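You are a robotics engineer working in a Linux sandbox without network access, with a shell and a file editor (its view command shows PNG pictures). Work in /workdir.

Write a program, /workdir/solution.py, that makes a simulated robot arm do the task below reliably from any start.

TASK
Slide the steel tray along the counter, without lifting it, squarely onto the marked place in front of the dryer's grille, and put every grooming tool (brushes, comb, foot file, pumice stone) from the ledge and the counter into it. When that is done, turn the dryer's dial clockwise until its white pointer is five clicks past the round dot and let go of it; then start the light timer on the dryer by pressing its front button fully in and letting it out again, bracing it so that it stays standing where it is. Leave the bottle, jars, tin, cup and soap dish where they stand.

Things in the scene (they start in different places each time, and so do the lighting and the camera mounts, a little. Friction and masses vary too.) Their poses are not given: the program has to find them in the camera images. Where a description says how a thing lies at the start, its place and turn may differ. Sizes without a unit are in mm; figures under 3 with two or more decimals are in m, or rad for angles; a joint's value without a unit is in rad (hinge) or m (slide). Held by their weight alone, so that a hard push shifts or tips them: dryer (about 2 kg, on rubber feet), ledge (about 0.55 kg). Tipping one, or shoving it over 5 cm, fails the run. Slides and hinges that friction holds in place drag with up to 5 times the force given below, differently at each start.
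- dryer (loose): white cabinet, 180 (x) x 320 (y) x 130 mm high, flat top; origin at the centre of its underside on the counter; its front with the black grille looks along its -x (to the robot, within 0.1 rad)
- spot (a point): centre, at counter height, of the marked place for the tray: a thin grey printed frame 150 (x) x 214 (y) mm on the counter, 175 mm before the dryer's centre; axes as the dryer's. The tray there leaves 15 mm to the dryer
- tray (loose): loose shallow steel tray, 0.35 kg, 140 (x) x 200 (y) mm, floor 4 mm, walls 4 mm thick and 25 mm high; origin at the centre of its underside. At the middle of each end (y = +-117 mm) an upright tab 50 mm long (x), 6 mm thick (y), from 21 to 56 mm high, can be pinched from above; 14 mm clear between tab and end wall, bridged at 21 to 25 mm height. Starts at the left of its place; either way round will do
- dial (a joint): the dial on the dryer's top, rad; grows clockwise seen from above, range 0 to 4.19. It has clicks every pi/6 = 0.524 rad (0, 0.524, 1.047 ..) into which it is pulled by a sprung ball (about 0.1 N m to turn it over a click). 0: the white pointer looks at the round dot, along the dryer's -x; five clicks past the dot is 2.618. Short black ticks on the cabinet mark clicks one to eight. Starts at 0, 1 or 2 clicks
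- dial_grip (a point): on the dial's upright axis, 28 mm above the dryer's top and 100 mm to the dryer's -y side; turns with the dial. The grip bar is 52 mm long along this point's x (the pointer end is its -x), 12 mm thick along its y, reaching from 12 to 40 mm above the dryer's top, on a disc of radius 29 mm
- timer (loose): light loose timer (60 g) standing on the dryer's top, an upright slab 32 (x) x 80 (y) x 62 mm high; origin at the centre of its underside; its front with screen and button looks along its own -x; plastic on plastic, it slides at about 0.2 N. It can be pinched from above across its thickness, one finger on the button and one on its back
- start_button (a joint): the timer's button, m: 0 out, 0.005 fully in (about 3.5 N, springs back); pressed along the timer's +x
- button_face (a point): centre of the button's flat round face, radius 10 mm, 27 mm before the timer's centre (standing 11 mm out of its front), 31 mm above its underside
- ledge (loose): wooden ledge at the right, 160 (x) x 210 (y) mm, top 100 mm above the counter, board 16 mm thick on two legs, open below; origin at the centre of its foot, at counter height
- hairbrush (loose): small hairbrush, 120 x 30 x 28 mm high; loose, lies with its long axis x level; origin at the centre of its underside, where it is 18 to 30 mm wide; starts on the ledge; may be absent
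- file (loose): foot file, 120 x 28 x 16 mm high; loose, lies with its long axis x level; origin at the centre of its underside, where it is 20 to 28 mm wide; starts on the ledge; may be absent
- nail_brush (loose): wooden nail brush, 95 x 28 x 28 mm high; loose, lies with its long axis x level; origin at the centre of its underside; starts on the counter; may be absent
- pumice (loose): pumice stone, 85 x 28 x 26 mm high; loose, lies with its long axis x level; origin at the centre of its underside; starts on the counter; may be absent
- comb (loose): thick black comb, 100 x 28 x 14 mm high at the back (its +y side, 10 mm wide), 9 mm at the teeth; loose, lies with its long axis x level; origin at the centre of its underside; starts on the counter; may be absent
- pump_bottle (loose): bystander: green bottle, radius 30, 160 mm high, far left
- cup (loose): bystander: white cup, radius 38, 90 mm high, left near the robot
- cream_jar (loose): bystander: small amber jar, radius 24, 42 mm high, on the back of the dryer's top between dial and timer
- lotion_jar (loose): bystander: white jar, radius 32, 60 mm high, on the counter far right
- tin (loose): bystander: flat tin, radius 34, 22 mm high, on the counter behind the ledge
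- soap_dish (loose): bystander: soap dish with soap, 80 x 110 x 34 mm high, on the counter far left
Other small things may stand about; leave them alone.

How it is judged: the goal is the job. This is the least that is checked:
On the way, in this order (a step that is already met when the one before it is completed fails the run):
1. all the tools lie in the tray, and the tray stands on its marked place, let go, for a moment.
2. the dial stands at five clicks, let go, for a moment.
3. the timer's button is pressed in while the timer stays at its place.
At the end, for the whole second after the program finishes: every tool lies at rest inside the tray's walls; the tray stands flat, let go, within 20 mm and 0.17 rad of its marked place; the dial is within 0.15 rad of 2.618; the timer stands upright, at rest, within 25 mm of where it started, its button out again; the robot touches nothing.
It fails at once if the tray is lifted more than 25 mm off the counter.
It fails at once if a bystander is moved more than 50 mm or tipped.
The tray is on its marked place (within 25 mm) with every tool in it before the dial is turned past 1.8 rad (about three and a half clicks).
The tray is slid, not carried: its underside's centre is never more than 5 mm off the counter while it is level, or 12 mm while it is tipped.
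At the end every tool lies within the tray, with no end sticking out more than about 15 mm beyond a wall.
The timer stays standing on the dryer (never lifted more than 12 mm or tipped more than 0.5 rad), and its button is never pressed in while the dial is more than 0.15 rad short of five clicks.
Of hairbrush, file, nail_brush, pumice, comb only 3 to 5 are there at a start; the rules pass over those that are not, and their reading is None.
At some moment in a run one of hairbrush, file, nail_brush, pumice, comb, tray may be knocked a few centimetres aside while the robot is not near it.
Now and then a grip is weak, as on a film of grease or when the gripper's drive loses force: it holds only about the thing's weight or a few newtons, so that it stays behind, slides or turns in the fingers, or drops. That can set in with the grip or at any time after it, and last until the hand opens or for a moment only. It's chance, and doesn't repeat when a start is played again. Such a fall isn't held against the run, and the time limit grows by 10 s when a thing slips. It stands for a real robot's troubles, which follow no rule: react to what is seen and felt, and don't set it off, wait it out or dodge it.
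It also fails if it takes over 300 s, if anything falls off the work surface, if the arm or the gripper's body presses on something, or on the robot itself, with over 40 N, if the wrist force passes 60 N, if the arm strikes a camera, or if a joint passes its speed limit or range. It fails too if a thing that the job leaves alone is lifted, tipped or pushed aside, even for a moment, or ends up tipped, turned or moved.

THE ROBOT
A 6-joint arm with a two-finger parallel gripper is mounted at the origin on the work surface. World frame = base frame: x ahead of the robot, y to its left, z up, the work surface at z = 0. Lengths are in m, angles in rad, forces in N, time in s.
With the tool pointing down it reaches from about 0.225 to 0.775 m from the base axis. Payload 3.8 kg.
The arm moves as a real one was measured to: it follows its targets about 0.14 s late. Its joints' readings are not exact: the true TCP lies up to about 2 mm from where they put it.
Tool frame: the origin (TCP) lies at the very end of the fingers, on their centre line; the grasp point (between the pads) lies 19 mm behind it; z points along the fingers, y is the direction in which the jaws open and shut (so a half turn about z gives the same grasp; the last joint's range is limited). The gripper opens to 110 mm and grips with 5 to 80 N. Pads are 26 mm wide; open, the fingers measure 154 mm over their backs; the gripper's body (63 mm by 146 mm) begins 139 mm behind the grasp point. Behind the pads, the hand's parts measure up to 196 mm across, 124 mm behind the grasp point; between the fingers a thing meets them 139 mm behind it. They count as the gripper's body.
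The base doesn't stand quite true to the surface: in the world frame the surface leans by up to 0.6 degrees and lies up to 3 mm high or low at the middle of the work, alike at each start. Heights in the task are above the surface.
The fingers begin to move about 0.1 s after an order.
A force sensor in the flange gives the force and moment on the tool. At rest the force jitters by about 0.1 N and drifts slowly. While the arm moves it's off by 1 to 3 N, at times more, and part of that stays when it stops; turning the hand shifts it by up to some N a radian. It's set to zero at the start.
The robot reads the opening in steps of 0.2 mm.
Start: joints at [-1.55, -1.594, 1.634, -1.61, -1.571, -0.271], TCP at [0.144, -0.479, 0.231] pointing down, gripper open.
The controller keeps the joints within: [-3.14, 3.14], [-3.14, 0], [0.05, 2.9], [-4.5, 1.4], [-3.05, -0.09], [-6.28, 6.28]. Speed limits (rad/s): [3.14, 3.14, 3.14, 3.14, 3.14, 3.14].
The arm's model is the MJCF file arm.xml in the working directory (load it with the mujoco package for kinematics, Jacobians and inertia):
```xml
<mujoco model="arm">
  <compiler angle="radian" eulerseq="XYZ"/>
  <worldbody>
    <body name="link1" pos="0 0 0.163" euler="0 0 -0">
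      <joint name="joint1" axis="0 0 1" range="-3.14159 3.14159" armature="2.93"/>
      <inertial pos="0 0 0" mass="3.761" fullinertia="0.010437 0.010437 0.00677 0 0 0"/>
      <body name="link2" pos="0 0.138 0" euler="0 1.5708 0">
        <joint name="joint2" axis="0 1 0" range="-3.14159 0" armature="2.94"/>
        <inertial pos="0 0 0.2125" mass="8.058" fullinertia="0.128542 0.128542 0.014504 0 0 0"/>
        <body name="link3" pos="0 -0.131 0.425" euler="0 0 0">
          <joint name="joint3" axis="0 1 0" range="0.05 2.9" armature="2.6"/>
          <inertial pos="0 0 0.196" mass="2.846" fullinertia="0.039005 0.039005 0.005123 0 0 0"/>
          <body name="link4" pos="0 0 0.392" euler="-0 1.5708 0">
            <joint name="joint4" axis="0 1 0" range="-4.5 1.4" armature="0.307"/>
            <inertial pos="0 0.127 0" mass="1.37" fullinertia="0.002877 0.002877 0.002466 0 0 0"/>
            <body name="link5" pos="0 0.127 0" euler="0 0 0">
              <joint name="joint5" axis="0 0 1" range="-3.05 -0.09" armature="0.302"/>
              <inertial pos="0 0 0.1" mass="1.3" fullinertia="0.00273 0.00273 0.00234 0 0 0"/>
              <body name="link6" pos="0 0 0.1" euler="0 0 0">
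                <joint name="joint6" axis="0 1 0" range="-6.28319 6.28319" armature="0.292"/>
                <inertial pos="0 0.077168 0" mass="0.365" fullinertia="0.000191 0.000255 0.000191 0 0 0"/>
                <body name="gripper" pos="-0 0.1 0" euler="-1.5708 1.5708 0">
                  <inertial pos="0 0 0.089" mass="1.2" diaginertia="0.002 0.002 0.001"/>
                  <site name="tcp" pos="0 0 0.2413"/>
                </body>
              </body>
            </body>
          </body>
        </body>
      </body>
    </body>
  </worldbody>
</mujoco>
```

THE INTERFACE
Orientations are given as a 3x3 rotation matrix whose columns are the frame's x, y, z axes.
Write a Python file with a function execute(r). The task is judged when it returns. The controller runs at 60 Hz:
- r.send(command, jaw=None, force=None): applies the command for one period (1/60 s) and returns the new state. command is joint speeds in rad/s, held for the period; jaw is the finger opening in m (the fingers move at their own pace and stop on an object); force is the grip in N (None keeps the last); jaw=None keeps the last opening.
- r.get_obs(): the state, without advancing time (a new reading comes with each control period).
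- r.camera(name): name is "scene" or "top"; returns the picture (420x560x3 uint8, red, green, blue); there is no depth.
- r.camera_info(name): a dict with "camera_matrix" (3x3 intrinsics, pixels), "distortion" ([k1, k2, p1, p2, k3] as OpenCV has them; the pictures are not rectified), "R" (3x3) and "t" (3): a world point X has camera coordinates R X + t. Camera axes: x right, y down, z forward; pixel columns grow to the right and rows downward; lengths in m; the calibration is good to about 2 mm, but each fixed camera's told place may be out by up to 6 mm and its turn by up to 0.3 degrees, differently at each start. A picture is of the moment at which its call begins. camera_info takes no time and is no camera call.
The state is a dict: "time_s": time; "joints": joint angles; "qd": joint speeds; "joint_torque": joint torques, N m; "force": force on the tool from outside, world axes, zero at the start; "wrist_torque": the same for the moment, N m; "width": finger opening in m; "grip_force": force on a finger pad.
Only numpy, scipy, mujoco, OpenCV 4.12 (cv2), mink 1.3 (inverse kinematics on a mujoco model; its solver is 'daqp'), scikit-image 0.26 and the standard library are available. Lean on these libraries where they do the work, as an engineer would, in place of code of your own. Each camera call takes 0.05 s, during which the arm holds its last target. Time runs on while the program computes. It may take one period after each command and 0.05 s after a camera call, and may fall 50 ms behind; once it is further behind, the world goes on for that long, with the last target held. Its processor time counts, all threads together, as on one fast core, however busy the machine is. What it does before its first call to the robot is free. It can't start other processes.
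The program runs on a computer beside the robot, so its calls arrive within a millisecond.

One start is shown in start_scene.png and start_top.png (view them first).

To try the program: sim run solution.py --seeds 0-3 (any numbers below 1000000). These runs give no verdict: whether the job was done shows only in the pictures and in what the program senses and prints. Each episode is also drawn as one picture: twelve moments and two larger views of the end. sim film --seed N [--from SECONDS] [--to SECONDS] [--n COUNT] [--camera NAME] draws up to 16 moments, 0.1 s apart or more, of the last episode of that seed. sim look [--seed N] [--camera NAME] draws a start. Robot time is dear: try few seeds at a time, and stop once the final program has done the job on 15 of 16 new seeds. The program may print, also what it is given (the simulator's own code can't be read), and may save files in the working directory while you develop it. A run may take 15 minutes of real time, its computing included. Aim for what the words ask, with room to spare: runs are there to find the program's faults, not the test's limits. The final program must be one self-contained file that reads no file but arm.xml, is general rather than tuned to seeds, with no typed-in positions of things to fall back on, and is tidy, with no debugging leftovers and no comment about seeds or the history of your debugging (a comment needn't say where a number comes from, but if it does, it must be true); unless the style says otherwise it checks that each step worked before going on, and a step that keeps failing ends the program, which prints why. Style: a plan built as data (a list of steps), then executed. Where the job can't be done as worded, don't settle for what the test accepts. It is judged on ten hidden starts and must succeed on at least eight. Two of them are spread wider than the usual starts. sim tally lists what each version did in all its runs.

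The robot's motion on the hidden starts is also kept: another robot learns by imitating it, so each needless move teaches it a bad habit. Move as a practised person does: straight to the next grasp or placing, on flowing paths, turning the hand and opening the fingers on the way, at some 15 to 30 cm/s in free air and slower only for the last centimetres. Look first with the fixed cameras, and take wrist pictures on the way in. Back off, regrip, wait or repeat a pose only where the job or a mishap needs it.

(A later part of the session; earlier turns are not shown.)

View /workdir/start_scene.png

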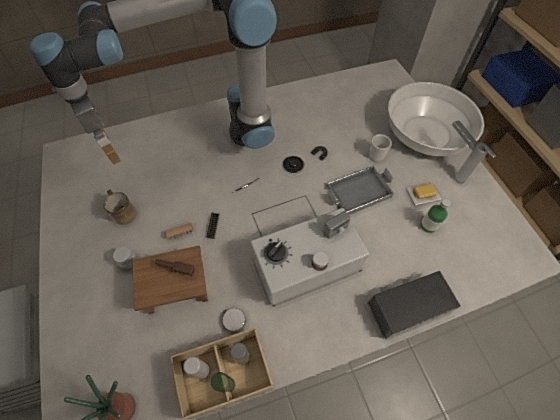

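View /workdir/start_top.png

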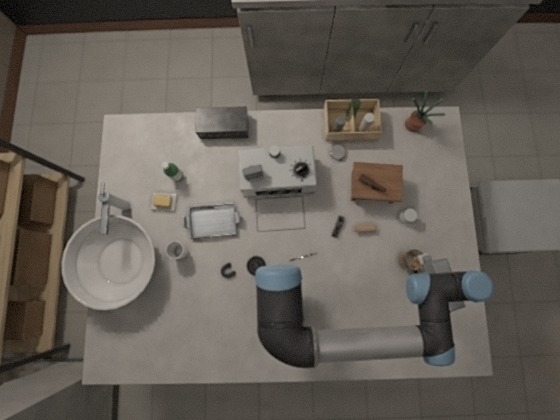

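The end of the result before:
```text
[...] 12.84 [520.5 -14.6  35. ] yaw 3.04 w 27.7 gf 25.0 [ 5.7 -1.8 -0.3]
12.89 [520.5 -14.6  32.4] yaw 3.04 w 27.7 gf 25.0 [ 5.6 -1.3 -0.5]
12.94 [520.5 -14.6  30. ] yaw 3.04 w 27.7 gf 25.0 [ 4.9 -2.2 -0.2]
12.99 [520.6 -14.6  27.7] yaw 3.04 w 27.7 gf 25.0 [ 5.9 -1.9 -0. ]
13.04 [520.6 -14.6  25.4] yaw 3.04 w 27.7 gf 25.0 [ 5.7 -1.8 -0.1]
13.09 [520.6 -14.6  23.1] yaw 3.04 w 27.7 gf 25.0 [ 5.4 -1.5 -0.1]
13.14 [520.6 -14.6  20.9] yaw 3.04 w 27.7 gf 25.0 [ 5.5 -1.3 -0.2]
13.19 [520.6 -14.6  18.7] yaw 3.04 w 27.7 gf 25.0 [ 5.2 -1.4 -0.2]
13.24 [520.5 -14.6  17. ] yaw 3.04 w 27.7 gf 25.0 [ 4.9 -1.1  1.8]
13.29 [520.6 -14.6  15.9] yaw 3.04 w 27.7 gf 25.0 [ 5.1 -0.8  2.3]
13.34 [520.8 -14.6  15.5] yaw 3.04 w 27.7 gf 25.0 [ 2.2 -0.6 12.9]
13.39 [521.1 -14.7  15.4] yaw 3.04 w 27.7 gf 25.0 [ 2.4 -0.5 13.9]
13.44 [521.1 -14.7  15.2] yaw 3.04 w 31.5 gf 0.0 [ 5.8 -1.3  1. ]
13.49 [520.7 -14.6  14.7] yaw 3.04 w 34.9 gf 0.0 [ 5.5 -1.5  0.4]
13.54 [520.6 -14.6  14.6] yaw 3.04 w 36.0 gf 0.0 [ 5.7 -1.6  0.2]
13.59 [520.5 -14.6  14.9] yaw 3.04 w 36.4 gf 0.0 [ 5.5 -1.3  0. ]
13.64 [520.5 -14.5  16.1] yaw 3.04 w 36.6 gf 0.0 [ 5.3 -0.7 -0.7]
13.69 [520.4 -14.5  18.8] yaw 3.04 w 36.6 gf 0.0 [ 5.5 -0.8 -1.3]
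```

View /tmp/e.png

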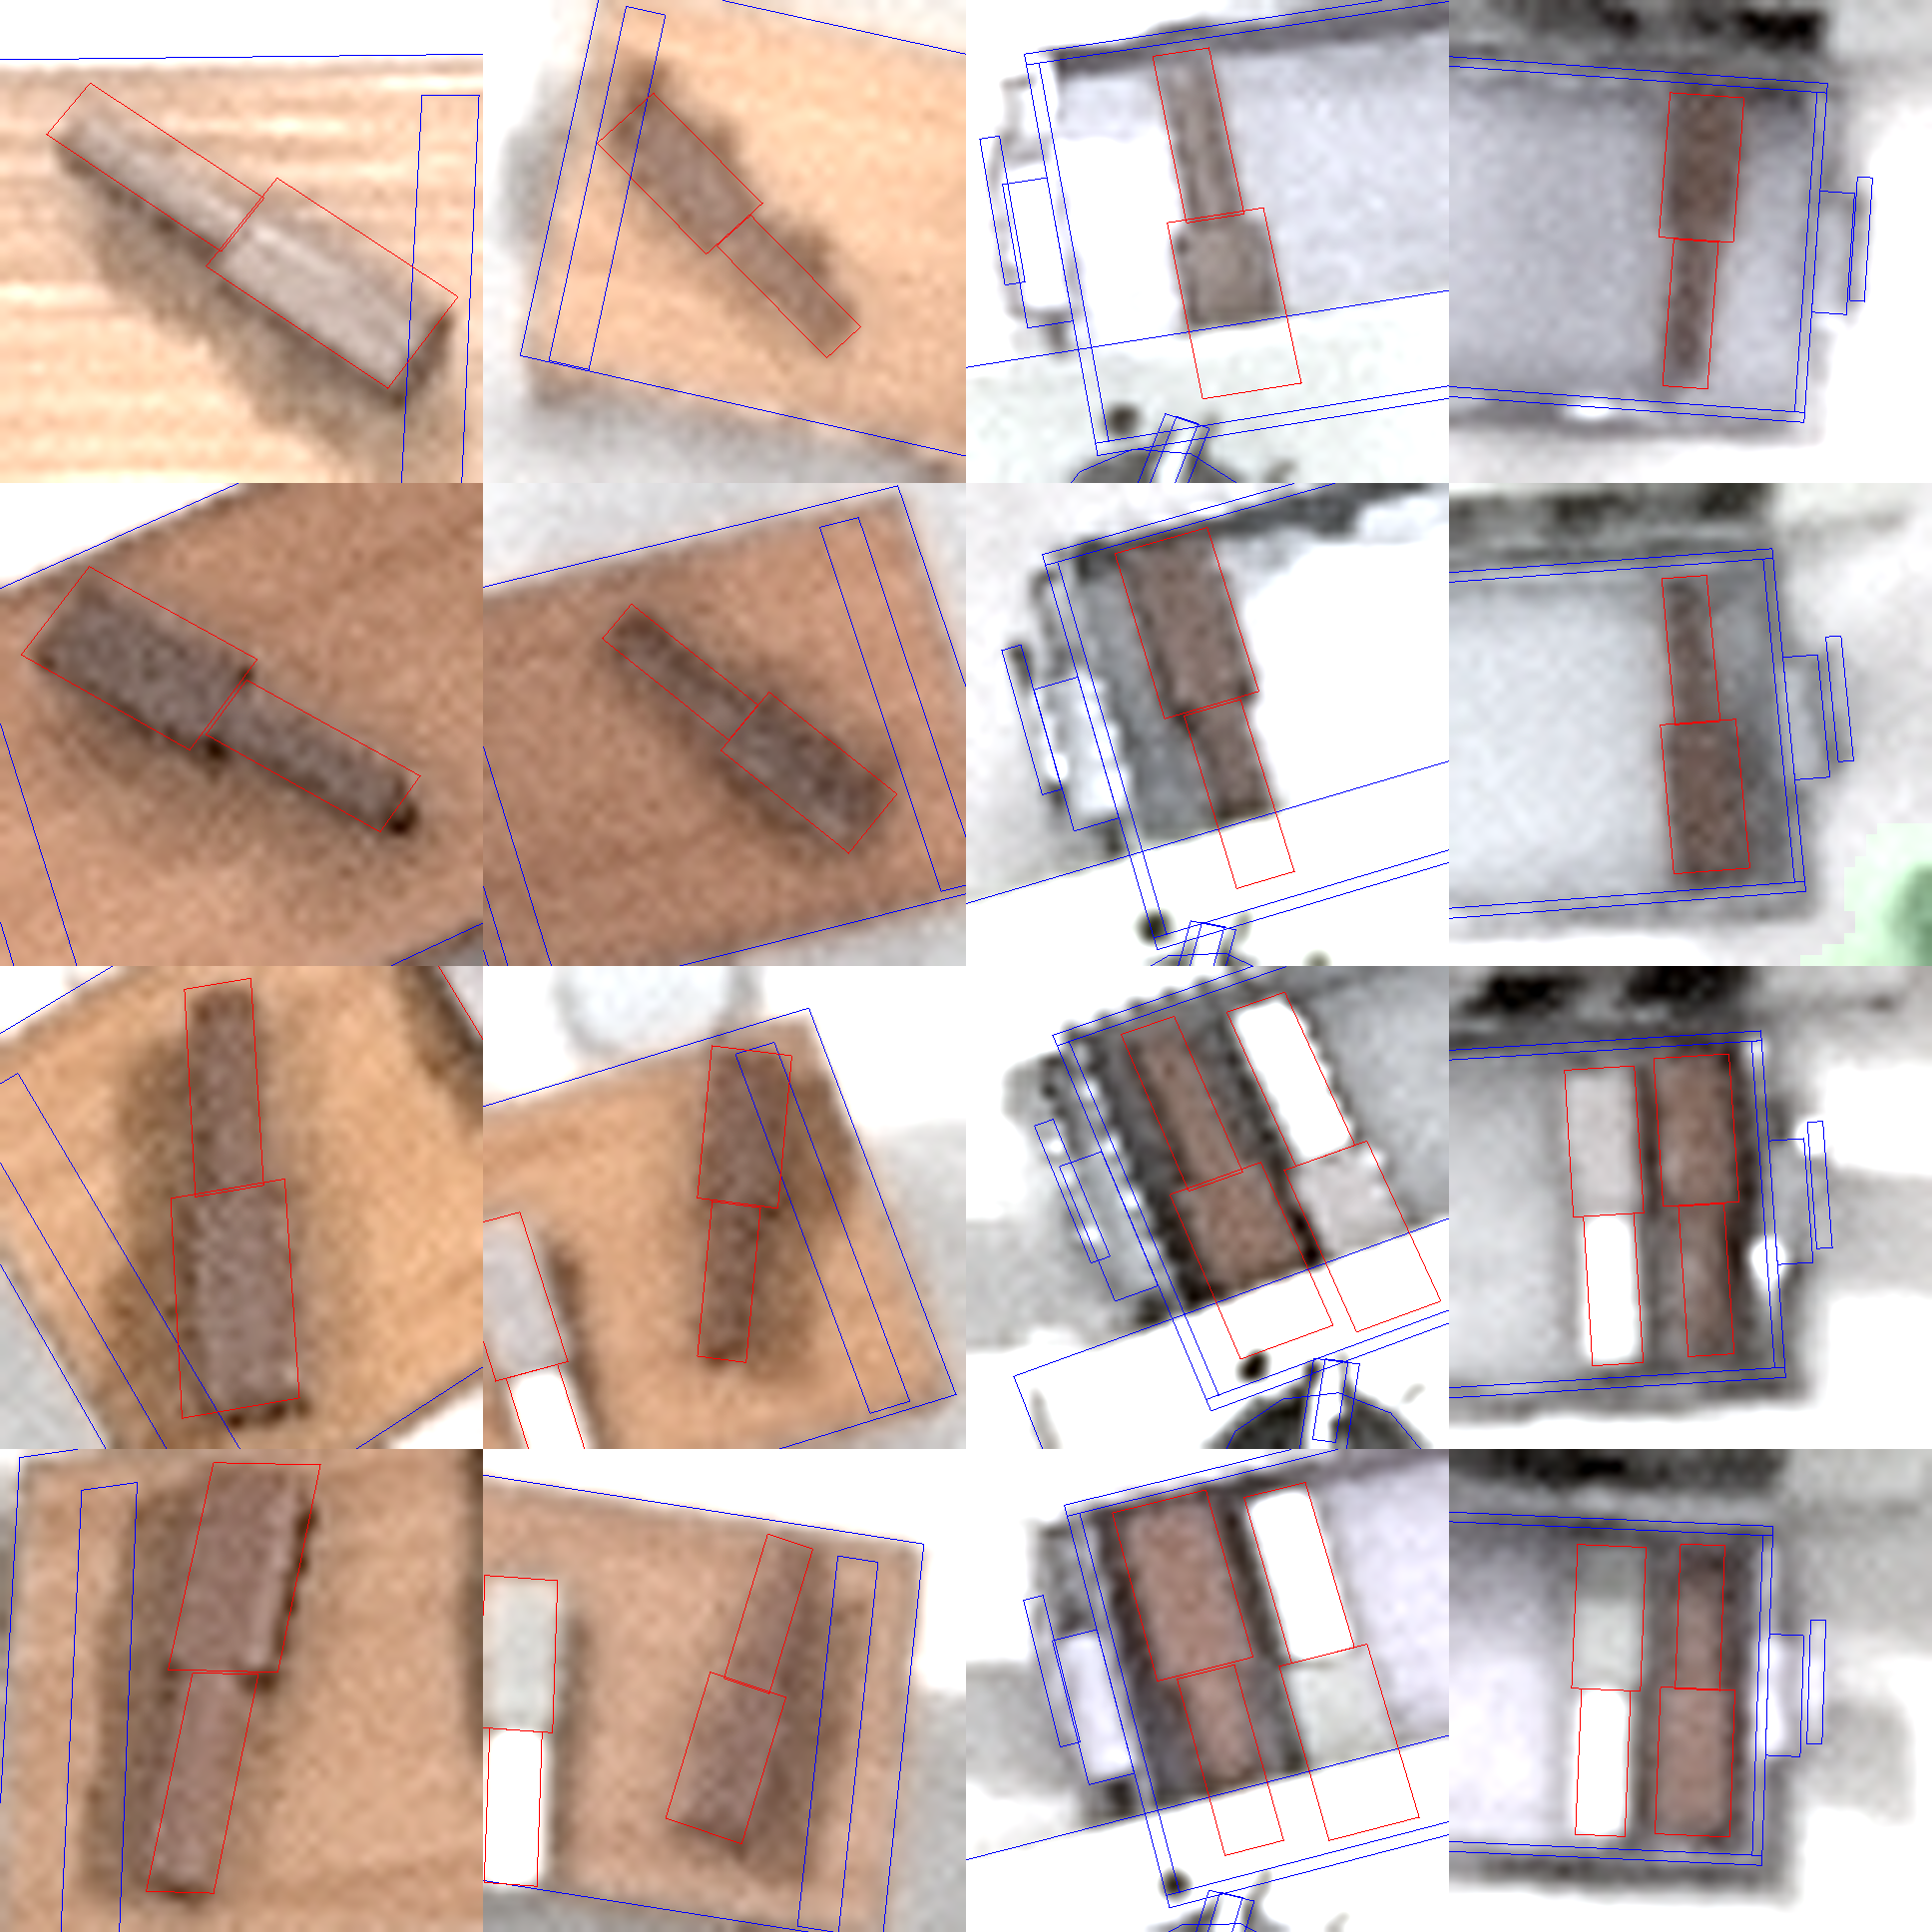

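```bash
cd /workdir && wc -l solution.py && sed -n 1,470p solution.py
```

```bash
cd /workdir && sed -n 470,900p solution.py
```

```bash
cd /workdir && sed -n 900,1500p solution.py
```

```bash
cd /workdir && cat dev/wrap.py dev/rep.py dev/ed.py dev/ends.py dev/dry.py dev/t5.py; ls data; sim tally
```

```text
1643 solution.py
"""Slide the tray to the dryer, fill it with the grooming tools, set the dial and start the timer.

Every thing is found by fitting a drawing of it to the pictures of the two fixed cameras, which are
first trued against each other and against the robot's fingers. The job is then laid out as a list
of steps (make_plan) and run (execute). Each step checks its result and is tried again if it failed.

Poses are in the counter's frame: the base frame, levelled to the counter. A thing's pose is
(x, y, yaw); the hand's is (x, y, z, yaw, pitch, roll), with the fingers down at zero pitch and roll.
"""
from collections import Counter
from dataclasses import dataclass, replace
from itertools import product
from typing import Callable

import cv2
import mink
import mujoco
import numpy as np
from scipy.ndimage import gaussian_filter1d
from scipy.optimize import least_squares, minimize
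from scipy.spatial.transform import Rotation

cv2.setNumThreads(1)

# ---------------------------------------------------------------------------------- cell and job

DT = 1 / 60
# The counter in the base frame, measured by touch: z = height + slope_x * x + slope_y * y.
COUNTER_HEIGHT, COUNTER_SLOPE_X, COUNTER_SLOPE_Y = -0.0037, 0.005, -0.002
LEVEL_R = Rotation.from_rotvec([COUNTER_SLOPE_Y, -COUNTER_SLOPE_X, 0]).as_matrix()
LEVEL_T = np.array([0, 0, COUNTER_HEIGHT])
REACH = 0.77
WORK_AREA = (0.26, 0.78, -0.7, 0.7)  # x from, x to, y from, y to
CAMERA_BLUR = {"scene": 0.55, "top": 1.0}  # pixels

DRYER_TOP, LEDGE_TOP, TRAY_FLOOR = 0.130, 0.100, 0.004
DECKS = {DRYER_TOP: "dryer", LEDGE_TOP: "ledge", TRAY_FLOOR: "tray"}
SPOT_ON_DRYER, DIAL_ON_DRYER = np.array([-0.175, 0, 0]), np.array([-0.022, -0.100, DRYER_TOP])
TRAY_INSIDE = np.array([0.066, 0.096])  # half sizes
TAB_Y, TAB_THICKNESS = 0.117, 0.006
CLICK, TARGET_CLICKS, DIAL_BAR = np.pi / 6, 5, 0.012
TIMER_FREE, TIMER_PRESSED = 0.043, 0.038  # across timer and button, with the button out and in

# A finger's thickness at several heights above its tip (the last is its mount), and half its width.
FINGER_HEIGHTS = np.array([0, 0.020, 0.038, 0.085, 0.122, 0.147])
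FINGER_THICKNESS = np.array([0.003, 0.013, 0.022, 0.036, 0.039, 0.043])
FINGER_HALF_WIDTH = 0.013

CRUISE, CREEP, SLIDE_SPEED, ACCELERATION = 0.29, 0.045, 0.16, 0.9
TURN_RADIUS = 0.17  # a turn of the hand counts as travel on this radius
BUMP_FORCE, TOUCH_FORCE = 14.0, 7.0
TOOL_GRIP, TRAY_GRIP, DIAL_GRIP, BUTTON_GRIP = 25.0, 40.0, 20.0, 12.0
TRIES = 5


class StepFailed(Exception):
    """A step did not have the effect it should have had; first_do lists steps to be redone."""

    def __init__(self, reason, first_do=()):
        super().__init__(reason)
        self.first_do = list(first_do)


# ---------------------------------------------------------------------------------------- shapes

def rot(angle):
    c, s = np.cos(angle), np.sin(angle)
    return np.array([[c, -s, 0], [s, c, 0], [0, 0, 1]])


def wrap(angle, period=2 * np.pi):
    return (angle + period / 2) % period - period / 2


def prism(outline, z0, z1):
    """An upright convex prism from its anticlockwise outline and two heights, all given in mm."""
    return np.array(outline, float) / 1000, z0 / 1000, z1 / 1000


def box(x0, x1, y0, y1, z0, z1):
    return prism([(x0, y0), (x1, y0), (x1, y1), (x0, y1)], z0, z1)


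def drum(radius, z0, z1):
    angles = np.arange(12) * np.pi / 6
    return prism(1.02 * radius * np.c_[np.cos(angles), np.sin(angles)], z0, z1)


class Shape:
    """A solid made of prisms, with what is needed to draw it.

    period: the turn after which it looks the same; outlined: the parts whose tops it is searched
    by; deck: the part on which other things stand.
    """

    def __init__(self, *parts, period=np.pi, outlined=None, deck=-1):
        self.parts, self.period = parts, period
        self.outlined = [parts[i] for i in outlined] if outlined else parts
        corners, self.spans, self.faces, normals, self.tops = [], [], [], [], []
        for outline, z0, z1 in parts:
            n, first = len(outline), len(corners)
            corners += [(*xy, z) for z in (z0, z1) for xy in outline]
            self.spans.append(slice(first, first + 2 * n))
            for i in range(n):
                j = (i + 1) % n
                self.faces.append(first + np.array([i, j, j + n, i + n]))
                normals.append((outline[j, 1] - outline[i, 1], outline[i, 0] - outline[j, 0], 0))
            self.tops.append(len(self.faces))
            self.faces.append(first + n + np.arange(n))
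            normals.append((0, 0, 1))
        self.corners, self.normals = np.array(corners), np.array(normals)
        self.anchors = self.corners[[face[0] for face in self.faces]]
        self.part_of = np.searchsorted(self.tops, np.arange(len(self.faces)))
        self.deck = self.corners[self.faces[self.tops[deck]]]
        self.low = np.array([self.corners[span].min(0) for span in self.spans])
        self.high = np.array([self.corners[span].max(0) for span in self.spans])
        self.half, self.height = np.abs(self.corners[:, :2]).max(0), self.corners[:, 2].max()
        self.radius = np.linalg.norm(self.corners[:, :2], axis=1).max()

    def shown(self, eye):
        """The faces turned to an eye, in the order in which to paint them."""
        beyond = self.low[:, None] >= self.high[None] - 1e-6
        covers = (beyond & (eye > self.low)[:, None]) | (
            beyond.transpose(1, 0, 2) & (eye < self.high)[:, None])
        covers = covers.any(-1).astype(int)
        depth = (covers - covers.T).sum(1)
        faces = np.flatnonzero(((eye - self.anchors) * self.normals).sum(1) > 0)
        return faces[np.argsort(depth[self.part_of[faces]], kind="stable")]


TRAY_WALLS = (box(-70, -66, -100, 100, 0, 25), box(66, 70, -100, 100, 0, 25),
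              box(-66, 66, -100, -96, 0, 25), box(-66, 66, 96, 100, 0, 25))
SHAPES = {
    "dryer": Shape(box(-90, 90, -160, 160, 0, 130)),
    "dial": Shape(drum(29, 0, 12), box(-26, 26, -6, 6, 12, 40), box(-26, -3, -3, 3, 40, 40.5),
                  period=2 * np.pi, outlined=[0]),
    "timer": Shape(box(-27, -16, -9, 9, 22, 40), box(-16, 16, -40, 40, 0, 62),
                   period=2 * np.pi, outlined=[1]),
    "ledge": Shape(box(-75, 75, -93, -77, 0, 84), box(-75, 75, 77, 93, 0, 84),
                   box(-80, 80, -105, 105, 84, 100), outlined=[2]),
    "tray": Shape(box(-66, 66, -96, 96, 0, 4), *TRAY_WALLS,
                  box(-25, 25, -114, -100, 21, 25), box(-25, 25, 100, 114, 21, 25),
                  box(-25, 25, -120, -114, 21, 56), box(-25, 25, 114, 120, 21, 56),
                  outlined=[1, 2, 3, 4, 5, 6], deck=0),
    "tray_walls": Shape(*TRAY_WALLS),
    "hairbrush": Shape(box(-60, 0, -9, 9, 12, 25), box(0, 60, -15, 15, 0, 27), period=2 * np.pi),
    "file": Shape(box(-60, 0, -10, 10, 0, 16), box(0, 60, -14, 14, 0, 16), period=2 * np.pi),
    "comb": Shape(box(-50, 50, -14, 14, 0, 12)),
    "nail_brush": Shape(box(-47.5, 47.5, -14, 14, 0, 28)),
    "pumice": Shape(prism([(-42.5, -8), (-36, -14), (36, -14), (42.5, -8), (42.5, 8), (36, 14),
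                           (-36, 14), (-42.5, 8)], 0, 23)),
    "cream_jar": Shape(drum(24, 0, 42), period=0),
    "lotion_jar": Shape(drum(32, 0, 60), period=0),
    "cup": Shape(drum(38, 0, 90), period=0),
    "pump_bottle": Shape(drum(30, 0, 115), drum(16, 115, 160), period=0, outlined=[0]),
    "soap_dish": Shape(box(-40, 40, -55, 55, 0, 14), box(-22, 22, -35, 35, 14, 34), outlined=[1]),
}
TOOLS = ("file", "hairbrush", "comb", "pumice", "nail_brush")  # in the order in which they are taken
# Where a fit starts from, for things whose rough pose can be off or the wrong way round.
STARTS = {
    "file": [(0, 0, 0), (0, 0, np.pi)],
    "hairbrush": list(product((-0.005, 0.005), (-0.012, -0.006, 0, 0.006, 0.012),
                              np.add.outer((0, np.pi), (-0.2, -0.07, 0.07, 0.2)).ravel())),
    "pumice": list(product((0,), (-0.007, 0, 0.007), (-0.1, 0.1))),
}
# Room to leave round a thing beyond its shape, for the error in where it was seen.
DOUBT = {"lotion_jar": 0.007, "cup": 0.008, "pump_bottle": 0.01, "soap_dish": 0.006,
         "cream_jar": 0.002, "ledge": 0.002, "dryer": 0.002, "timer": 0.002}


@dataclass
class Thing:
    name: str
    pose: np.ndarray  # x, y, yaw
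    z: float = 0.0  # height of its underside

    @property
    def shape(self):
        return SHAPES[self.name]

    @property
    def origin(self):
        return np.array([*self.pose[:2], self.z])

    def to_world(self, points):
        return np.asarray(points) @ rot(self.pose[2]).T + self.origin

    def to_local(self, points):
        return (np.asarray(points) - self.origin) @ rot(self.pose[2])

    def hulls(self):
        corners = self.to_world(self.shape.corners)
        return [corners[span] for span in self.shape.spans]

    def outside(self, points):
        """How far points lie outside the rectangle that bounds the thing, seen from above."""
        return (np.abs(self.to_local(points)[..., :2]) - self.shape.half).max(-1)

    def distance(self, points):
        """The signed distance of points from the thing."""
        local, low, high = self.to_local(points)[..., None, :], self.shape.low, self.shape.high
        gaps = np.maximum(low - local, local - high)
        if not self.shape.period:
            radial = np.hypot(local[..., 0], local[..., 1]) - high[:, 0]
            gaps = np.stack([radial, gaps[..., 2]], -1)
        return (np.linalg.norm(np.maximum(gaps, 0), axis=-1) + np.minimum(gaps.max(-1), 0)).min(-1)

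    def offset_from(self, other):
        """(distance, angle) between this pose and another's, either way round."""
        return (np.linalg.norm(self.pose[:2] - other.pose[:2]),
                abs(wrap(self.pose[2] - other.pose[2], np.pi)))


# --------------------------------------------------------------------------------------- cameras

class Camera:
    """A fixed camera, with a correction (turn, shift) to its told mounting."""

    def __init__(self, info, blur):
        self.focal = info["camera_matrix"][0, 0]
        self.matrix, self.distortion = info["camera_matrix"], np.asarray(info["distortion"], float)
        self.told_R = info["R"] @ LEVEL_R
        self.told_eye = LEVEL_R.T @ (-info["R"].T @ info["t"] - LEVEL_T)
        self.blur = blur
        self.correct(np.zeros(6))

    def correct(self, correction):
        self.R = Rotation.from_rotvec(correction[:3]).as_matrix() @ self.told_R
        self.eye = self.told_eye + correction[3:]

    def project(self, points):
        p = (points - self.eye) @ self.R.T
        xy = p[..., :2] / np.maximum(p[..., 2:], 0.05)
        r2 = np.minimum((xy * xy).sum(-1, keepdims=True), 2.0)
        k1, k2, _, _, k3 = self.distortion
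        return xy * (1 + r2 * (k1 + r2 * (k2 + r2 * k3))) * self.focal + self.matrix[:2, 2]

    def mask(self, hulls):
        """The pixels covered by the convex hulls of some sets of points."""
        mask = np.zeros((420, 560), np.uint8)
        for hull in hulls:
            fill_hull(mask, self.project(hull), 1)
        return mask


def fill_hull(image, pixels, value):
    hull = cv2.convexHull(np.round(pixels * 16).astype(np.int32))
    cv2.fillConvexPoly(image, hull, value, shift=4)


def grow(mask, pixels):
    return cv2.dilate(mask, cv2.getStructuringElement(cv2.MORPH_ELLIPSE, (2 * pixels + 1,) * 2))


def sample(image, pixels):
    pixels = pixels.astype(np.float32)
    return cv2.remap(image, pixels[..., 0], pixels[..., 1], cv2.INTER_LINEAR,
                     borderMode=cv2.BORDER_REPLICATE)


def warmth(rgb):
    return (rgb[..., 0] - rgb[..., 2]) / (rgb[..., 0] + rgb[..., 2] + 0.05)


def grid(area, step, z):
    x, y = np.meshgrid(np.arange(*area[:2], step), np.arange(*area[2:], step))
    return np.dstack([x, y, np.full_like(x, z)])


class View:
    """One picture, scaled so that the counter is white, and the part of it that the arm hides."""

    def __init__(self, camera, picture, arm_hulls):
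        self.camera = camera
        self.arm = camera.mask(arm_hulls)
        pixels = camera.project(grid(WORK_AREA, 0.025, 0))
        counter = sample(picture, pixels)[sample(self.arm, pixels) == 0]
        self.rgb = picture.astype(np.float32) / np.median(counter, axis=0).astype(np.float32)

    def hidden(self, things):
        return grow(self.camera.mask([h for thing in things for h in thing.hulls()]), 1) | self.arm


# ------------------------------------------------------------------------------- finding a thing

def ramp(value, low, high):
    return np.clip((value - low) / (high - low), 0, 1)


def colour_cue(name, rgb):
    """How much each pixel has the colour of a thing's top, from 0 to 1."""
    light, warm = rgb.mean(-1), warmth(rgb)
    if name in ("dial", "comb"):
        return ramp(light, 0.6, 0.35) * ramp(warm, 0.25, 0.15)
    if name in ("ledge", "nail_brush"):
        return ramp(warm, 0.06, 0.16)
    if name == "soap_dish":
        return ramp(warm, 0.15, 0.3) * ramp(rgb[..., 1] / (rgb[..., 0] + 0.01), 0.7, 0.8)
    if name == "hairbrush":
        return ramp(light, 0.7, 0.35) * ramp(warm, 0.04, 0.1)
    if name == "timer":
        return ramp(light, 0.95, 0.75) * ramp(warm, 0.02, -0.02)
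    if name == "pumice":
        return ramp(light, 0.95, 0.65) * ramp(warm, 0.12, 0.07)
    if name == "file":
        return ramp(warm, 0.18, 0.06)
    if name == "pump_bottle":
        return ramp(rgb[..., 1] / (rgb[..., 0] + 0.01), 1.1, 1.4)
    return np.zeros_like(light)


SEARCH_STEP = 0.004


def make_templates(shape):
    """Per yaw, a template of the outline's edge directions and of inside against surroundings."""
    half, fine = int(shape.radius / SEARCH_STEP) + 5, 4
    size, templates = 2 * half + 1, []
    turns = int(np.clip(shape.radius * shape.period / 0.007, 1, 60))
    for yaw in np.arange(turns) * shape.period / turns:
        inside = np.zeros((size * fine,) * 2, np.uint8)
        for outline, _, _ in shape.outlined:
            pixels = outline @ rot(yaw)[:2, :2].T / SEARCH_STEP
            fill_hull(inside, (pixels + half + 0.5) * fine - 0.5, 1)
        ring = grow(inside, 3 * fine) - inside
        inside, ring = (cv2.resize(m.astype(np.float32), (size, size), interpolation=cv2.INTER_AREA)
                        for m in (inside, ring))
        edges = edge_directions(inside[..., None], np.inf)
        edges /= np.linalg.norm(edges, axis=-1).sum()
        templates.append((yaw, np.dstack([edges, inside / inside.sum() - ring / ring.sum()])))
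    return templates


def edge_directions(image, saturation):
    """Edges as (cos, sin) of twice their angle, so that light-dark and dark-light look alike."""
    gx, gy = (cv2.Sobel(image, cv2.CV_32F, *d, scale=1 / 8).reshape(image.shape)
              for d in ((1, 0), (0, 1)))
    edges = np.dstack([(gx * gx - gy * gy).mean(-1), 2 * (gx * gy).mean(-1)])
    strength = np.sqrt(np.linalg.norm(edges, axis=-1, keepdims=True)) + 1e-6
    return edges / strength / (1 + strength / saturation)


TEMPLATES = {name: make_templates(shape) for name, shape in SHAPES.items() 
             if name not in ("dryer", "tray_walls")}


def candidates(name, views, area, z, others=(), count=1, allowed=None, apart=0.016):
    """The likeliest rough poses of a thing whose origin lies within an area, best first."""
    shape, templates, saturation = SHAPES[name], TEMPLATES[name], 0.04
    pad = (len(templates[0][1]) // 2) * SEARCH_STEP
    points = grid(np.add(area, [-pad, pad, -pad, pad]), SEARCH_STEP, z + shape.outlined[-1][2])
    features, seen = 0, 0
    for view in views:
        pixels = view.camera.project(points)
        rgb = sample(view.rgb, pixels)
        visible = 1 - sample(view.hidden(others).astype(np.float32), pixels)[..., None]
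        features += visible * np.dstack([edge_directions(rgb, saturation) / saturation,
                                         colour_cue(name, rgb)])
        seen += visible
    features = (features / np.maximum(seen, 1)).astype(np.float32)
    scores = np.array([cv2.matchTemplate(features, t, cv2.TM_CCORR) for _, t in templates])
    margin = len(templates[0][1]) // 2
    points = points[margin:-margin, margin:-margin]
    best, found = scores.max(0), []
    if allowed:
        best[~allowed(points)] = -1
    for _ in range(count):
        at = np.unravel_index(best.argmax(), best.shape)
        yaw = templates[scores[:, at[0], at[1]].argmax()][0]
        found.append((best[at], Thing(name, np.r_[points[at][:2], yaw], z)))
        best[np.linalg.norm(points - points[at], axis=-1) < apart] = -1
    return found


def cast(points, light, z):
    """Where a light throws the shadows of points on the level plane at height z."""
    return points + (points - light) * (points[..., 2:] - z) / (light[..., 2:] - points[..., 2:])


class Patch:
    """The pixels round a thing in one view, and how well a drawing of the thing explains them.

    Each face, the shadow and the ground get the colour that suits the picture best, though sides
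    and shadows are drawn towards a darker shade of their tops and of the ground.
    """
    FINE, MARGIN = 4, 6
    COUNTER, SUPPORT, SHADOW, FIRST_FACE = range(4)
    SHADE, SHADE_WEIGHT = 0.75, 2.0
    # From red, green, blue to lightness and two tints, each in units of its usual misfit.
    WHITEN = np.array([[1, 1, 1], [3, 0, -3], [-1, 2, -1]]).T / 3 / 0.05

    def __init__(self, view, thing, light, others, support):
        self.camera, self.light = view.camera, light
        body = view.camera.mask(thing.hulls())
        region = grow(body, self.MARGIN)
        x, y, w, h = cv2.boundingRect(region)
        window = np.s_[y:y + h, x:x + w]
        if thing.name == "tray":
            body = view.camera.mask(replace(thing, name="tray_walls").hulls())
        body, hidden = body[window], view.hidden(others)[window]
        self.corner, self.size = np.array([x, y]), body.shape
        self.visible = (body > hidden).sum() / max(body.sum(), 1)
        self.used = region[window] > hidden
        self.rgb = view.rgb[window][self.used] @ self.WHITEN
        self.weight = np.ones(len(self.rgb))
        self.slopes = np.argwhere(self.used) / self.size - 0.5
        self.cells = np.kron(np.arange(body.size).reshape(self.size), np.ones((self.FINE,) * 2, int))
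        self.ground = np.zeros(self.cells.shape, np.uint8)
        self.level = self.SUPPORT if support else self.COUNTER
        if support:
            fill_hull(self.ground, self.fine(support.to_world(support.shape.deck)), self.SUPPORT)
        for other in others:
            if other.z + other.shape.height > thing.z + 0.005:
                self.shade(self.ground, other, thing.z)

    def fine(self, points):
        return (self.camera.project(points) - self.corner + 0.5) * self.FINE - 0.5

    def shade(self, labels, thing, z):
        corners = np.maximum(thing.to_world(thing.shape.corners), [-9, -9, z])
        shadow = self.fine(cast(corners, self.light, z))
        for span in thing.shape.spans:
            fill_hull(labels, shadow[span], self.SHADOW)

    def misfit(self, thing):
        """The picture less the drawing (of the bare ground if thing is None)."""
        labels, shown = self.ground.copy(), []
        if thing:
            shape = thing.shape
            self.shade(labels, thing, thing.z)
            pixels = np.round(self.fine(thing.to_world(shape.corners)) * 16).astype(np.int32)
            shown = shape.shown(thing.to_local(self.camera.eye))
            for label, face in enumerate(shown, self.FIRST_FACE):
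                cv2.fillConvexPoly(labels, pixels[shape.faces[face]], label, shift=4)
        n = len(shown) + self.FIRST_FACE
        cover = np.bincount((self.cells * n + labels).ravel(), minlength=self.used.size * n)
        cover = cover.reshape(*self.size, n).astype(np.float32) / self.FINE ** 2
        cover = cv2.GaussianBlur(cover, (5, 5), self.camera.blur)[self.used]
        basis = np.hstack([cover, cover[:, :self.FIRST_FACE].sum(1, keepdims=True) * self.slopes])
        ties = np.zeros((n + 2, n + 2))
        ties[self.SHADOW, [self.SHADOW, self.level]] = 1, -self.SHADE
        if thing:
            label_of = np.zeros(len(shape.faces), int)
            label_of[shown] = np.arange(self.FIRST_FACE, n)
            tops = label_of[shape.tops]
            sides = shown[shape.normals[shown, 2] == 0]
            ties[label_of[sides], label_of[sides]] = 1
            ties[label_of[sides], tops[shape.part_of[sides]]] = -self.SHADE
        ties *= self.SHADE_WEIGHT
        weighted = basis.T * self.weight
        colours = np.linalg.solve(weighted @ basis + ties.T @ ties + 1e-3 * np.eye(n + 2),
                                  weighted @ self.rgb)
        if thing:
            self.top_colours = colours[tops] @ np.linalg.inv(self.WHITEN)
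        return np.vstack([self.rgb - basis @ colours, ties @ colours]), len(self.rgb)


@dataclass
class Fit:
    thing: Thing
    gain: float  # how much better the picture is explained with the thing than without
    share: float  # that gain as a share of all there was to explain
    colours: np.ndarray  # of the top of each part
    visible: float


def fit(thing, views, light, others=(), support=None, rounds=4, starts=((0, 0, 0),)):
    """Refine a thing's pose by Gauss-Newton steps on a Cauchy loss; None if no view shows it.

    starts: shifts and turns, in the thing's own frame; the descent begins at the best two.
```

```text
    starts: shifts and turns, in the thing's own frame; the descent begins at the best two.
    """
    patches = [Patch(view, thing, light, others, support) for view in views]
    patches = [patch for patch in patches if patch.visible > 0.3]
    if not patches:
        return None
    steps = np.diag([0.0015, 0.0015, 0.002 / thing.shape.radius])[:3 if thing.shape.period else 2]

    def judge(pose):
        """The loss, and the misfit of each patch's pixels."""
        misfits = [patch.misfit(None if pose is None else replace(thing, pose=pose)) for patch in patches]
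        return (sum(np.log1p((e[:n] ** 2).sum(1)).sum() + 0.3 * (e[n:] ** 2).sum() for e, n in misfits),
                [e[:n] for e, n in misfits])

    def reweigh(misfits):
        for patch, misfit in zip(patches, misfits):
            patch.weight = 1 / (1 + (misfit ** 2).sum(1) / 4)

    def descend(pose, misfits):
        for turn in range(rounds + 1):
            reweigh(misfits)
            loss, misfits = judge(pose)
            if turn == rounds:
                break
            root = np.sqrt(np.concatenate([patch.weight for patch in patches]))[:, None]
            here, sign = root * np.vstack(misfits), (-1) ** turn
            slopes = np.array([(root * np.vstack(judge(pose + sign * d)[1]) - here).ravel() for d in steps])
            move = -sign * np.linalg.lstsq(slopes.T, here.ravel(), rcond=None)[0]
            move = move @ steps / max(1, np.abs(move).max() / 2)
            trials = [(*judge(pose + k * move), pose + k * move) for k in (1, 2.5)]
            loss, misfits, pose = min(trials + [(loss, misfits, pose)], key=lambda trial: trial[0])
        colours = np.average([p.top_colours for p in patches], 0, [p.visible ** 2 for p in patches])
        return Fit(replace(thing, pose=pose), bare - loss, 1 - loss / bare, colours,
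                   max(patch.visible for patch in patches))

    poses = thing.pose + np.array(starts) @ rot(thing.pose[2]).T
    trials = sorted([(*judge(pose), pose) for pose in poses], key=lambda trial: trial[0])
    reweigh(judge(None)[1])
    bare = judge(None)[0]
    return max((descend(pose, misfits) for _, misfits, pose in trials[:2]), key=lambda f: f.gain)


def best_of(score, options, steps):
    """The option with the highest score, polished; score takes many options at once."""
    start = options[score(options).argmax()]
    simplex = start + np.vstack([0 * start, np.diag(steps)])
    return minimize(lambda x: -score(x[None])[0], start, method="Nelder-Mead",
                    options=dict(initial_simplex=simplex, maxfev=70)).x


def rectangle(half_x, half_y, count):
    """Points round a level rectangle, and the outward direction at each."""
    along = np.linspace(-0.95, 0.95, count)[:, None]
    outward = np.repeat([[1, 0, 0], [0, 1, 0], [-1, 0, 0], [0, -1, 0]], count, axis=0)
    points = outward + np.tile(along, (4, 1)) * (outward @ rot(np.pi / 2))
    return points * [half_x, half_y, 0], outward


def find_light(views, things):
    """The place of the main light: the one that explains the shadows of some box-like things."""
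    rims, outward = [], []
    for thing in things:
        points, normals = rectangle(*thing.shape.half, 12)
        rims.append(thing.to_world(points + [0, 0, thing.shape.height]))
        outward.append(normals @ rot(thing.pose[2]).T)
    rims, outward = np.vstack(rims), np.vstack(outward) * 0.007
    pictures = [np.where(view.hidden(things), np.nan, cv2.blur(view.rgb.mean(-1), (2, 2)))
                .astype(np.float32) for view in views]

    def lights(options):
        run, height = options[:, :2], np.clip(options[:, 2:], 0.9, 2.5)
        return np.c_[rims[:, :2].mean(0) - run * height, height]

    def contrast(options):
        edges, total = cast(rims, lights(options)[:, None], 0.0), 0
        for view, picture in zip(views, pictures):
            lit, shaded = (sample(picture, view.camera.project(edges + k * outward)) for k in (1, -1))
            total += np.nansum(np.clip(lit - shaded, -0.15, 0.15), axis=1)
        return total

    runs = np.arange(-1, 1.01, 0.07)
    return lights(best_of(contrast, np.array(list(product(runs, runs, [1.4]))), [0.04, 0.04, 0.3])[None])[0]


def fit_marked_place(view, guesses, others):
    """The pose of the printed frame: the one, near some guess, that puts it on thin dark lines."""
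    ridges = cv2.morphologyEx(view.rgb.mean(-1), cv2.MORPH_BLACKHAT, np.ones((5, 5), np.uint8))
    ridges = cv2.GaussianBlur(np.minimum(ridges, 0.3), (0, 0), 0.8) * (1 - view.hidden(others))
    outline = rectangle(0.075, 0.107, 30)[0]
    outline = outline[outline[:, 0] < 0.06]  # the far side is too near the dryer's dark foot

    def darkness(poses):
        points = np.array([outline @ rot(yaw).T + [x, y, 0] for x, y, yaw in poses])
        return sample(ridges, view.camera.project(points)).mean(1)

    shifts = np.array(list(product(*[np.linspace(-0.009, 0.009, 7)] * 2, [0])))
    return best_of(darkness, (np.array(guesses)[:, None] + shifts).reshape(-1, 3), [0.002, 0.002, 0.02])


def hand_hulls(position, R, width):
    """The two fingers, their two mounts and the gripper's body, each as world points."""
    sides = (-FINGER_HALF_WIDTH, FINGER_HALF_WIDTH)
    finger = np.array([(x, width / 2 + y, -h) for x in sides
                       for h, back in zip(FINGER_HEIGHTS[:-1], FINGER_THICKNESS) for y in (0, back)])
    mount = np.array(list(product((-0.016, 0.016), width / 2 + np.array([0.005, 0.043]),
                                  (-0.12, -0.16))))
    body = np.array(list(product((-0.032, 0.032), (-0.073, 0.073), (-0.158, -0.235))))
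    parts = [finger, finger * [1, -1, 1], mount, mount * [1, -1, 1], body]
    return [position + part @ R.T for part in parts]


def sight_fingers(view, position, R, width):
    """(point, pixel): a point between the fingers and where it is seen; None if that is unclear."""
    camera, fine = view.camera, 5
    hulls = hand_hulls(position, R, width)
    pixels = [camera.project(hull) for hull in hulls[:2]]
    corner = np.floor(np.vstack(pixels).min(0)) - 10
    size = (np.ceil(np.vstack(pixels).max(0)) + 11 - corner).astype(int)
    drawing = np.zeros(size[::-1] * fine, np.uint8)
    for outline in pixels:
        fill_hull(drawing, (outline - corner + 0.5) * fine - 0.5, 1)
    drawing = cv2.GaussianBlur(drawing.astype(np.float32), (0, 0), fine * (camera.blur + 0.1))
    used = np.argwhere(grow(view.camera.mask(hulls[:2]), 5) > grow(view.camera.mask(hulls[2:]), 5))
    rgb, at = view.rgb[tuple(used.T)], (used[:, ::-1] - corner + 0.5) * fine - 0.5
    shading = np.c_[np.ones(len(used)), (used - used.mean(0)) / 20]

    def unexplained(drawn):
        basis = np.hstack([shading, shading * drawn[:, None]])
        return (rgb - basis @ np.linalg.lstsq(basis, rgb, rcond=None)[0]).var() / rgb.var(0).mean()

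    shift = np.zeros(2)
    for step in (1.0, 0.2):
        shifts = shift + step * np.array(list(product(range(-4, 5), repeat=2)))
        errors = [unexplained(drawn) for drawn in sample(drawing, at - fine * shifts[:, None])]
        shift = shifts[np.argmin(errors)]
    point = position - 0.03 * R[:, 2]
    return (point, camera.project(point) + shift) if min(errors) < 0.2 else None


def true_cameras(cameras, landmarks, sightings):
    """Correct the cameras' mountings so that they agree with each other and with the robot.

    landmarks: for each, the point at which each camera puts it; sightings: (camera, point, pixel).
    """
    pixels = [[camera.project(p) for camera, p in zip(cameras, points)] for points in landmarks]
    start = np.mean(landmarks, axis=1)
    spread = np.tile([0.0025] * 3 + [0.003] * 3, len(cameras))

    def residuals(x):
        for camera, correction in zip(cameras, (x[:len(spread)] * spread).reshape(-1, 6)):
            camera.correct(correction)
        points = start + x[len(spread):].reshape(-1, 3) * 0.001
        seen = np.stack([camera.project(points) for camera in cameras], axis=1)
        return np.concatenate([x[:len(spread)], (points - start)[:, 2] / 0.001,
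                               (seen - pixels).ravel() / 0.3,
                               *[(c.project(p) - pixel) / 0.45 for c, p, pixel in sightings]])

    x = least_squares(residuals, np.zeros(len(spread) + start.size), loss="soft_l1", f_scale=2).x
    residuals(x)


# ------------------------------------------------------------------------------------- the scene

def area_round(point, reach):
    return point[0] - reach, point[0] + reach, point[1] - reach, point[1] + reach


def has_tool_colours(result):
    light, warm = result.colours.mean(1), warmth(result.colours)
    return {
        "file": light[0] > 1.2 * light[-1] and warm.max() < 0.08,
        "hairbrush": light.max() < 0.75 and warm.min() > 0.05,
        "comb": light[0] < 0.55 and warm[0] < 0.08,
        "nail_brush": light[0] > 0.5 and warm[0] > 0.06,
        "pumice": 0.4 < light[0] < 1.0 and warm[0] < 0.06,
    }[result.thing.name]


def is_tool(result):
    """Whether a fit is good enough to prove that a tool is there."""
    least = 0.45 if result.thing.name in ("pumice", "comb") else 0.3
    return result.share > least and result.gain > 400 and has_tool_colours(result)


def is_something(result):
    """Whether a fit shows a thing of the tool's size, which may be the tool turned over."""
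    return result.share > 0.25 and result.gain > 250


def may_be_tool(result):
    """Whether a fit will do for a tool that is known to be near."""
    return is_something(result) and has_tool_colours(result)


class Scene:
    """What is known of the things on the counter."""

    def __init__(self):
        self.things = {}
        self.spot = self.light = self.clicks = None

    def __getitem__(self, name):
        return self.things[name]

    @property
    def tools(self):
        return [name for name in TOOLS if name in self.things]

    def others(self, *names):
        return [thing for name, thing in self.things.items() if name not in names]

    def support(self, thing):
        """What a thing stands on; None for the counter."""
        return self.things.get(DECKS.get(thing.z))

    def surroundings(self, thing):
        """The things that may hide or shade a thing."""
        support = self.support(thing)
        walls = [replace(support, name="tray_walls")] if thing.z == TRAY_FLOOR else []
        return self.others(thing.name, support and support.name) + walls

    def clear_of(self, names, margin):
        return lambda points: np.all([self[name].outside(points) > margin
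                                      for name in names if name in self.things], axis=0)

    def refine(self, thing, views, rounds=4, starts=None):
        return fit(thing, views, self.light, self.surroundings(thing), self.support(thing), rounds,
                   starts or [(0, 0, 0)])

    def in_tray(self, name, overhang=0.008):
        if name not in self.things or self[name].z != TRAY_FLOOR:
            return False
        corners = self["tray"].to_local(self[name].to_world(self[name].shape.corners))
        return bool(np.all(np.abs(corners[:, :2]) < TRAY_INSIDE + 0.004 + overhang))

    def tray_on_spot(self):
        distance, angle = self["tray"].offset_from(self.spot)
        return distance < 0.009 and angle < 0.07

    def move_tray(self, pose):
        """Note a new pose of the tray; the tools in it go along."""
        old, new = self["tray"], replace(self["tray"], pose=np.array(pose))
        turn = wrap(new.pose[2] - old.pose[2], np.pi)
        new.pose[2] = old.pose[2] + turn
        for tool in (self[name] for name in self.tools if self[name].z == TRAY_FLOOR):
            tool.pose = np.r_[new.to_world(old.to_local(tool.origin))[:2], tool.pose[2] + turn]
        self.things["tray"] = new

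    # The first look

    def survey(self, views, hand):
        """Find everything, from one pair of views. hand: the fingers' place, turn and opening."""
        self.find_fixtures(views, hand)
        dryer, ledge = self["dryer"], self["ledge"]
        for name in ("timer", "cream_jar"):
            free = self.clear_of(["dial", "timer"], 0.015)
            self.add(name, views, area_round(dryer.pose, 0.17), DRYER_TOP, 3,
                     lambda points: free(points) & (dryer.outside(points) < -0.01))
        self.face_timer(views)
        x0, x1, y0, y1 = WORK_AREA
        left = (x0, x1, self.spot.pose[1] + 0.08, y1)
        for name, area in (("tray", left), ("pump_bottle", left), ("soap_dish", left),
                           ("cup", (x0 - 0.08, *left[1:]))):
            self.add(name, views, area, 0.0, 1, self.clear_of(list(self.things), 0.02))
        for name in ("file", "hairbrush", "comb", "nail_brush", "lotion_jar", "pumice"):
            if name == "lotion_jar":
                self.add(name, views, (x0 + 0.05, x1 - 0.1, y0, ledge.pose[1]), 0.0, 3,
                         self.clear_of(list(self.things), 0.025))
                continue
            level = LEDGE_TOP if name in ("file", "hairbrush") else 0.0
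            area = (x0, x1, y0 + 0.1, self["soap_dish"].pose[1])
            found = self.find_tool(name, views, [level], area, is_tool)
            if found:
                self.things[name] = found

    def find_fixtures(self, views, hand):
        """Find the dial, the marked place, the dryer and the ledge, truing the cameras on them."""
        scene, top = views
        x0, x1, y0, _ = WORK_AREA
        dial = candidates("dial", [top], (0.45, x1, -0.35, 0.2), DRYER_TOP)[0][1]
        guesses = [np.r_[(dial.origin + rot(yaw) @ (SPOT_ON_DRYER - DIAL_ON_DRYER))[:2], yaw]
                   for yaw in np.arange(-0.2, 0.2, 0.015)]
        self.set_spot(fit_marked_place(top, guesses, []))
        ledge = candidates("ledge", views, (x0, x1, y0, self.spot.pose[1] - 0.15), 0.0)[0][1]
        dryer = self["dryer"]
        self.light = find_light(views, [dryer, ledge])
        dial = self.read_dial(self.refine(dial, [top], 2).thing, [top])[1]

        def landmarks(view):
            frame = Thing("tray", fit_marked_place(view, [self.spot.pose], [dryer]))
            return [frame.to_world([-0.075, -0.107, 0]), frame.to_world([-0.075, 0, 0]),
                    self.refine(dial, [view], 5).thing.to_world([0, 0, 0.02]),
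                    self.refine(ledge, [view]).thing.to_world([0, 0, LEDGE_TOP])]

        fingers = sight_fingers(scene, *hand)
        true_cameras([scene.camera, top.camera], np.stack([landmarks(v) for v in views], axis=1),
                     [(scene.camera, *fingers)] if fingers else [])
        self.set_spot(fit_marked_place(top, [self.spot.pose], [dryer]))
        self.things["ledge"] = self.refine(ledge, views, 3).thing
        self.light = find_light(views, self.others())
        self.clicks, self.things["dial"] = self.read_dial(self.refine(dial, views).thing, views)

    def set_spot(self, pose):
        self.spot = Thing("tray", pose)
        self.things["dryer"] = Thing("dryer", np.r_[self.spot.to_world(-SPOT_ON_DRYER)[:2], pose[2]])

    def add(self, name, views, area, z, tries, allowed):
        """Find a thing that is sure to be there."""
        others = self.surroundings(Thing(name, np.zeros(3), z))
        fits = [self.refine(thing, views, 1)
                for _, thing in candidates(name, views, area, z, others, tries, allowed)]
        if not any(fits):
            raise StepFailed(f"the {name} cannot be seen")
        best = max(filter(None, fits), key=lambda result: result.share).thing
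        self.things[name] = self.refine(best, views, 4 if name in ("timer", "tray") else 1).thing

    def face_timer(self, views):
        """Turn the timer's pose so that its front is the side on which the pale button shows."""
        def evidence(timer):
            total = 0
            for view, point in product(views, ([-0.022, 0, 0.04], [-0.026, 0, 0.033])):
                towards_eye = timer.to_local(view.camera.eye) - point
                facing = -towards_eye[0] / towards_eye[2]
                if facing > -0.2:
                    row = timer.to_world(np.add(point, [[[0, y, 0] for y in (-0.022, 0, 0.022)]]))
                    left, button, right = sample(view.rgb, view.camera.project(row))[0].mean(-1)
                    total += max(button - max(left, right), 0) - 0.06 * ramp(facing, 0, 0.25)
            return total

        options = [replace(self["timer"], pose=self["timer"].pose + [0, 0, k]) for k in (0, np.pi)]
        self.things["timer"] = self.refine(max(options, key=evidence), views, 2).thing

    def read_dial(self, dial, views):
        """(clicks, dial): the click at which the white pointer stands; None if it is hidden."""
        options = [replace(dial, pose=np.r_[dial.pose[:2], self.spot.pose[2] - clicks * CLICK])
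                   for clicks in range(9)]
        pointer = np.array([[(x, 0, 0.04) for x in np.linspace(-0.021, -0.009, 4)]])
        points = np.vstack([option.to_world(pointer) for option in options])
        on_disc = np.vstack([option.to_world(pointer * [0.5, 1, 1]) for option in options])
        views = [v for v in views if not sample(v.arm, v.camera.project(points)).any()]
        if not views:
            return None, dial
        whiteness = sum(sample(v.rgb, v.camera.project(p)).mean(-1).min(1)
                        for v in views for p in (points, on_disc))
        clicks = int(whiteness.argmax())
        return clicks, options[clicks]

    def find_tool(self, name, views, levels, area, accept):
        """The best acceptable fit of a tool on some levels (heights of supports), or None."""
        rough = []
        for z in levels:
            probe = Thing(name, np.zeros(3), z)
            support, others = self.support(probe), self.surroundings(probe)
            if support:
                where = area_round(support.pose, support.shape.radius)
                allowed = lambda points: support.outside(points) < 0
            else:
                free = self.clear_of([t.name for t in others if t.name != "ledge"], 0.005)
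                where = area
                allowed = lambda points: free(points) & (np.linalg.norm(points, axis=-1) < REACH)
            rough += candidates(name, views, where, z, others, 5, allowed, apart=0.06)
        best = None
        for score, thing in sorted(rough, key=lambda option: -option[0])[:5]:
            if score < 0.3 or (best and best.share > 0.5):
                break
            result = self.refine(thing, views, 0)
            if result and result.gain > 100:
                result = self.refine(thing, views, 2, STARTS.get(name))
            if result and result.gain > 250:
                result = self.refine(result.thing, views, 3, STARTS.get(name) if result.share < 0.45 else None)
            if result and accept(result) and (not best or result.gain > best.gain):
                best = result
        return best and best.thing

    # Later looks

    def seems_moved(self, name, views):
        """A quick test whether a thing has left its place; False if the views do not show it."""
        thing = self[name]
        result = self.refine(thing, views, 1)
        if not result or result.visible < 0.45:
            return False
        if thing.z == TRAY_FLOOR:
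            return result.share < 0.05 or not has_tool_colours(result)
        least = 0.15 if name == "tray" else 0.25
        return result.share < least or result.thing.offset_from(thing)[0] > 0.0065

    def find_tray(self, views):
        """Look for the tray near where it was; whether it is seen well."""
        tray = self["tray"]
        others = [thing for thing in self.others("tray") if thing.z != TRAY_FLOOR]
        rough = candidates("tray", views, area_round(tray.pose, 0.09), 0.0, others, 2)
        fits = []
        for thing in [tray] + [thing for _, thing in rough]:
            self.move_tray(thing.pose)
            fits.append(self.refine(self["tray"], views, 3))
        best = max(filter(None, fits), key=lambda result: result.share, default=None)
        found = best is not None and best.share > 0.15 and best.visible > 0.45
        distance, angle = best.thing.offset_from(tray) if found else (0, 0)
        self.move_tray(best.thing.pose if distance > 0.006 or angle > 0.05 else tray.pose)
        return found

    def find_again(self, name, views, near, reach, test):
        """Look for a fit of a tool near a point that passes a test; whether there is one."""
        def accept(result):
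            return (np.linalg.norm(result.thing.pose[:2] - near[:2]) < reach * 1.4
                    and result.visible > 0.55 and test(result))

        levels = [0.0] + [z for z, deck in DECKS.items() if self[deck].outside(near) < reach
                          and (deck != "dryer" or test is is_something)]
        found = self.find_tool(name, views, levels, area_round(near, reach), accept)
        if found:
            self.things[name] = found
        return bool(found)


# --------------------------------------------------------------------------------------- the arm

def hand_pose(position, yaw, pitch=0.0, roll=0.0):
    return np.r_[position, yaw, pitch, roll]


def hand_rotation(pose):
    return Rotation.from_euler("ZYX", pose[..., 3:]).as_matrix() * [1, -1, -1]


def path_lengths(path):
    steps = np.diff(path, axis=0) * [1, 1, 1, *[TURN_RADIUS] * 3]
    return np.r_[0, np.cumsum(np.linalg.norm(steps, axis=1))]
```

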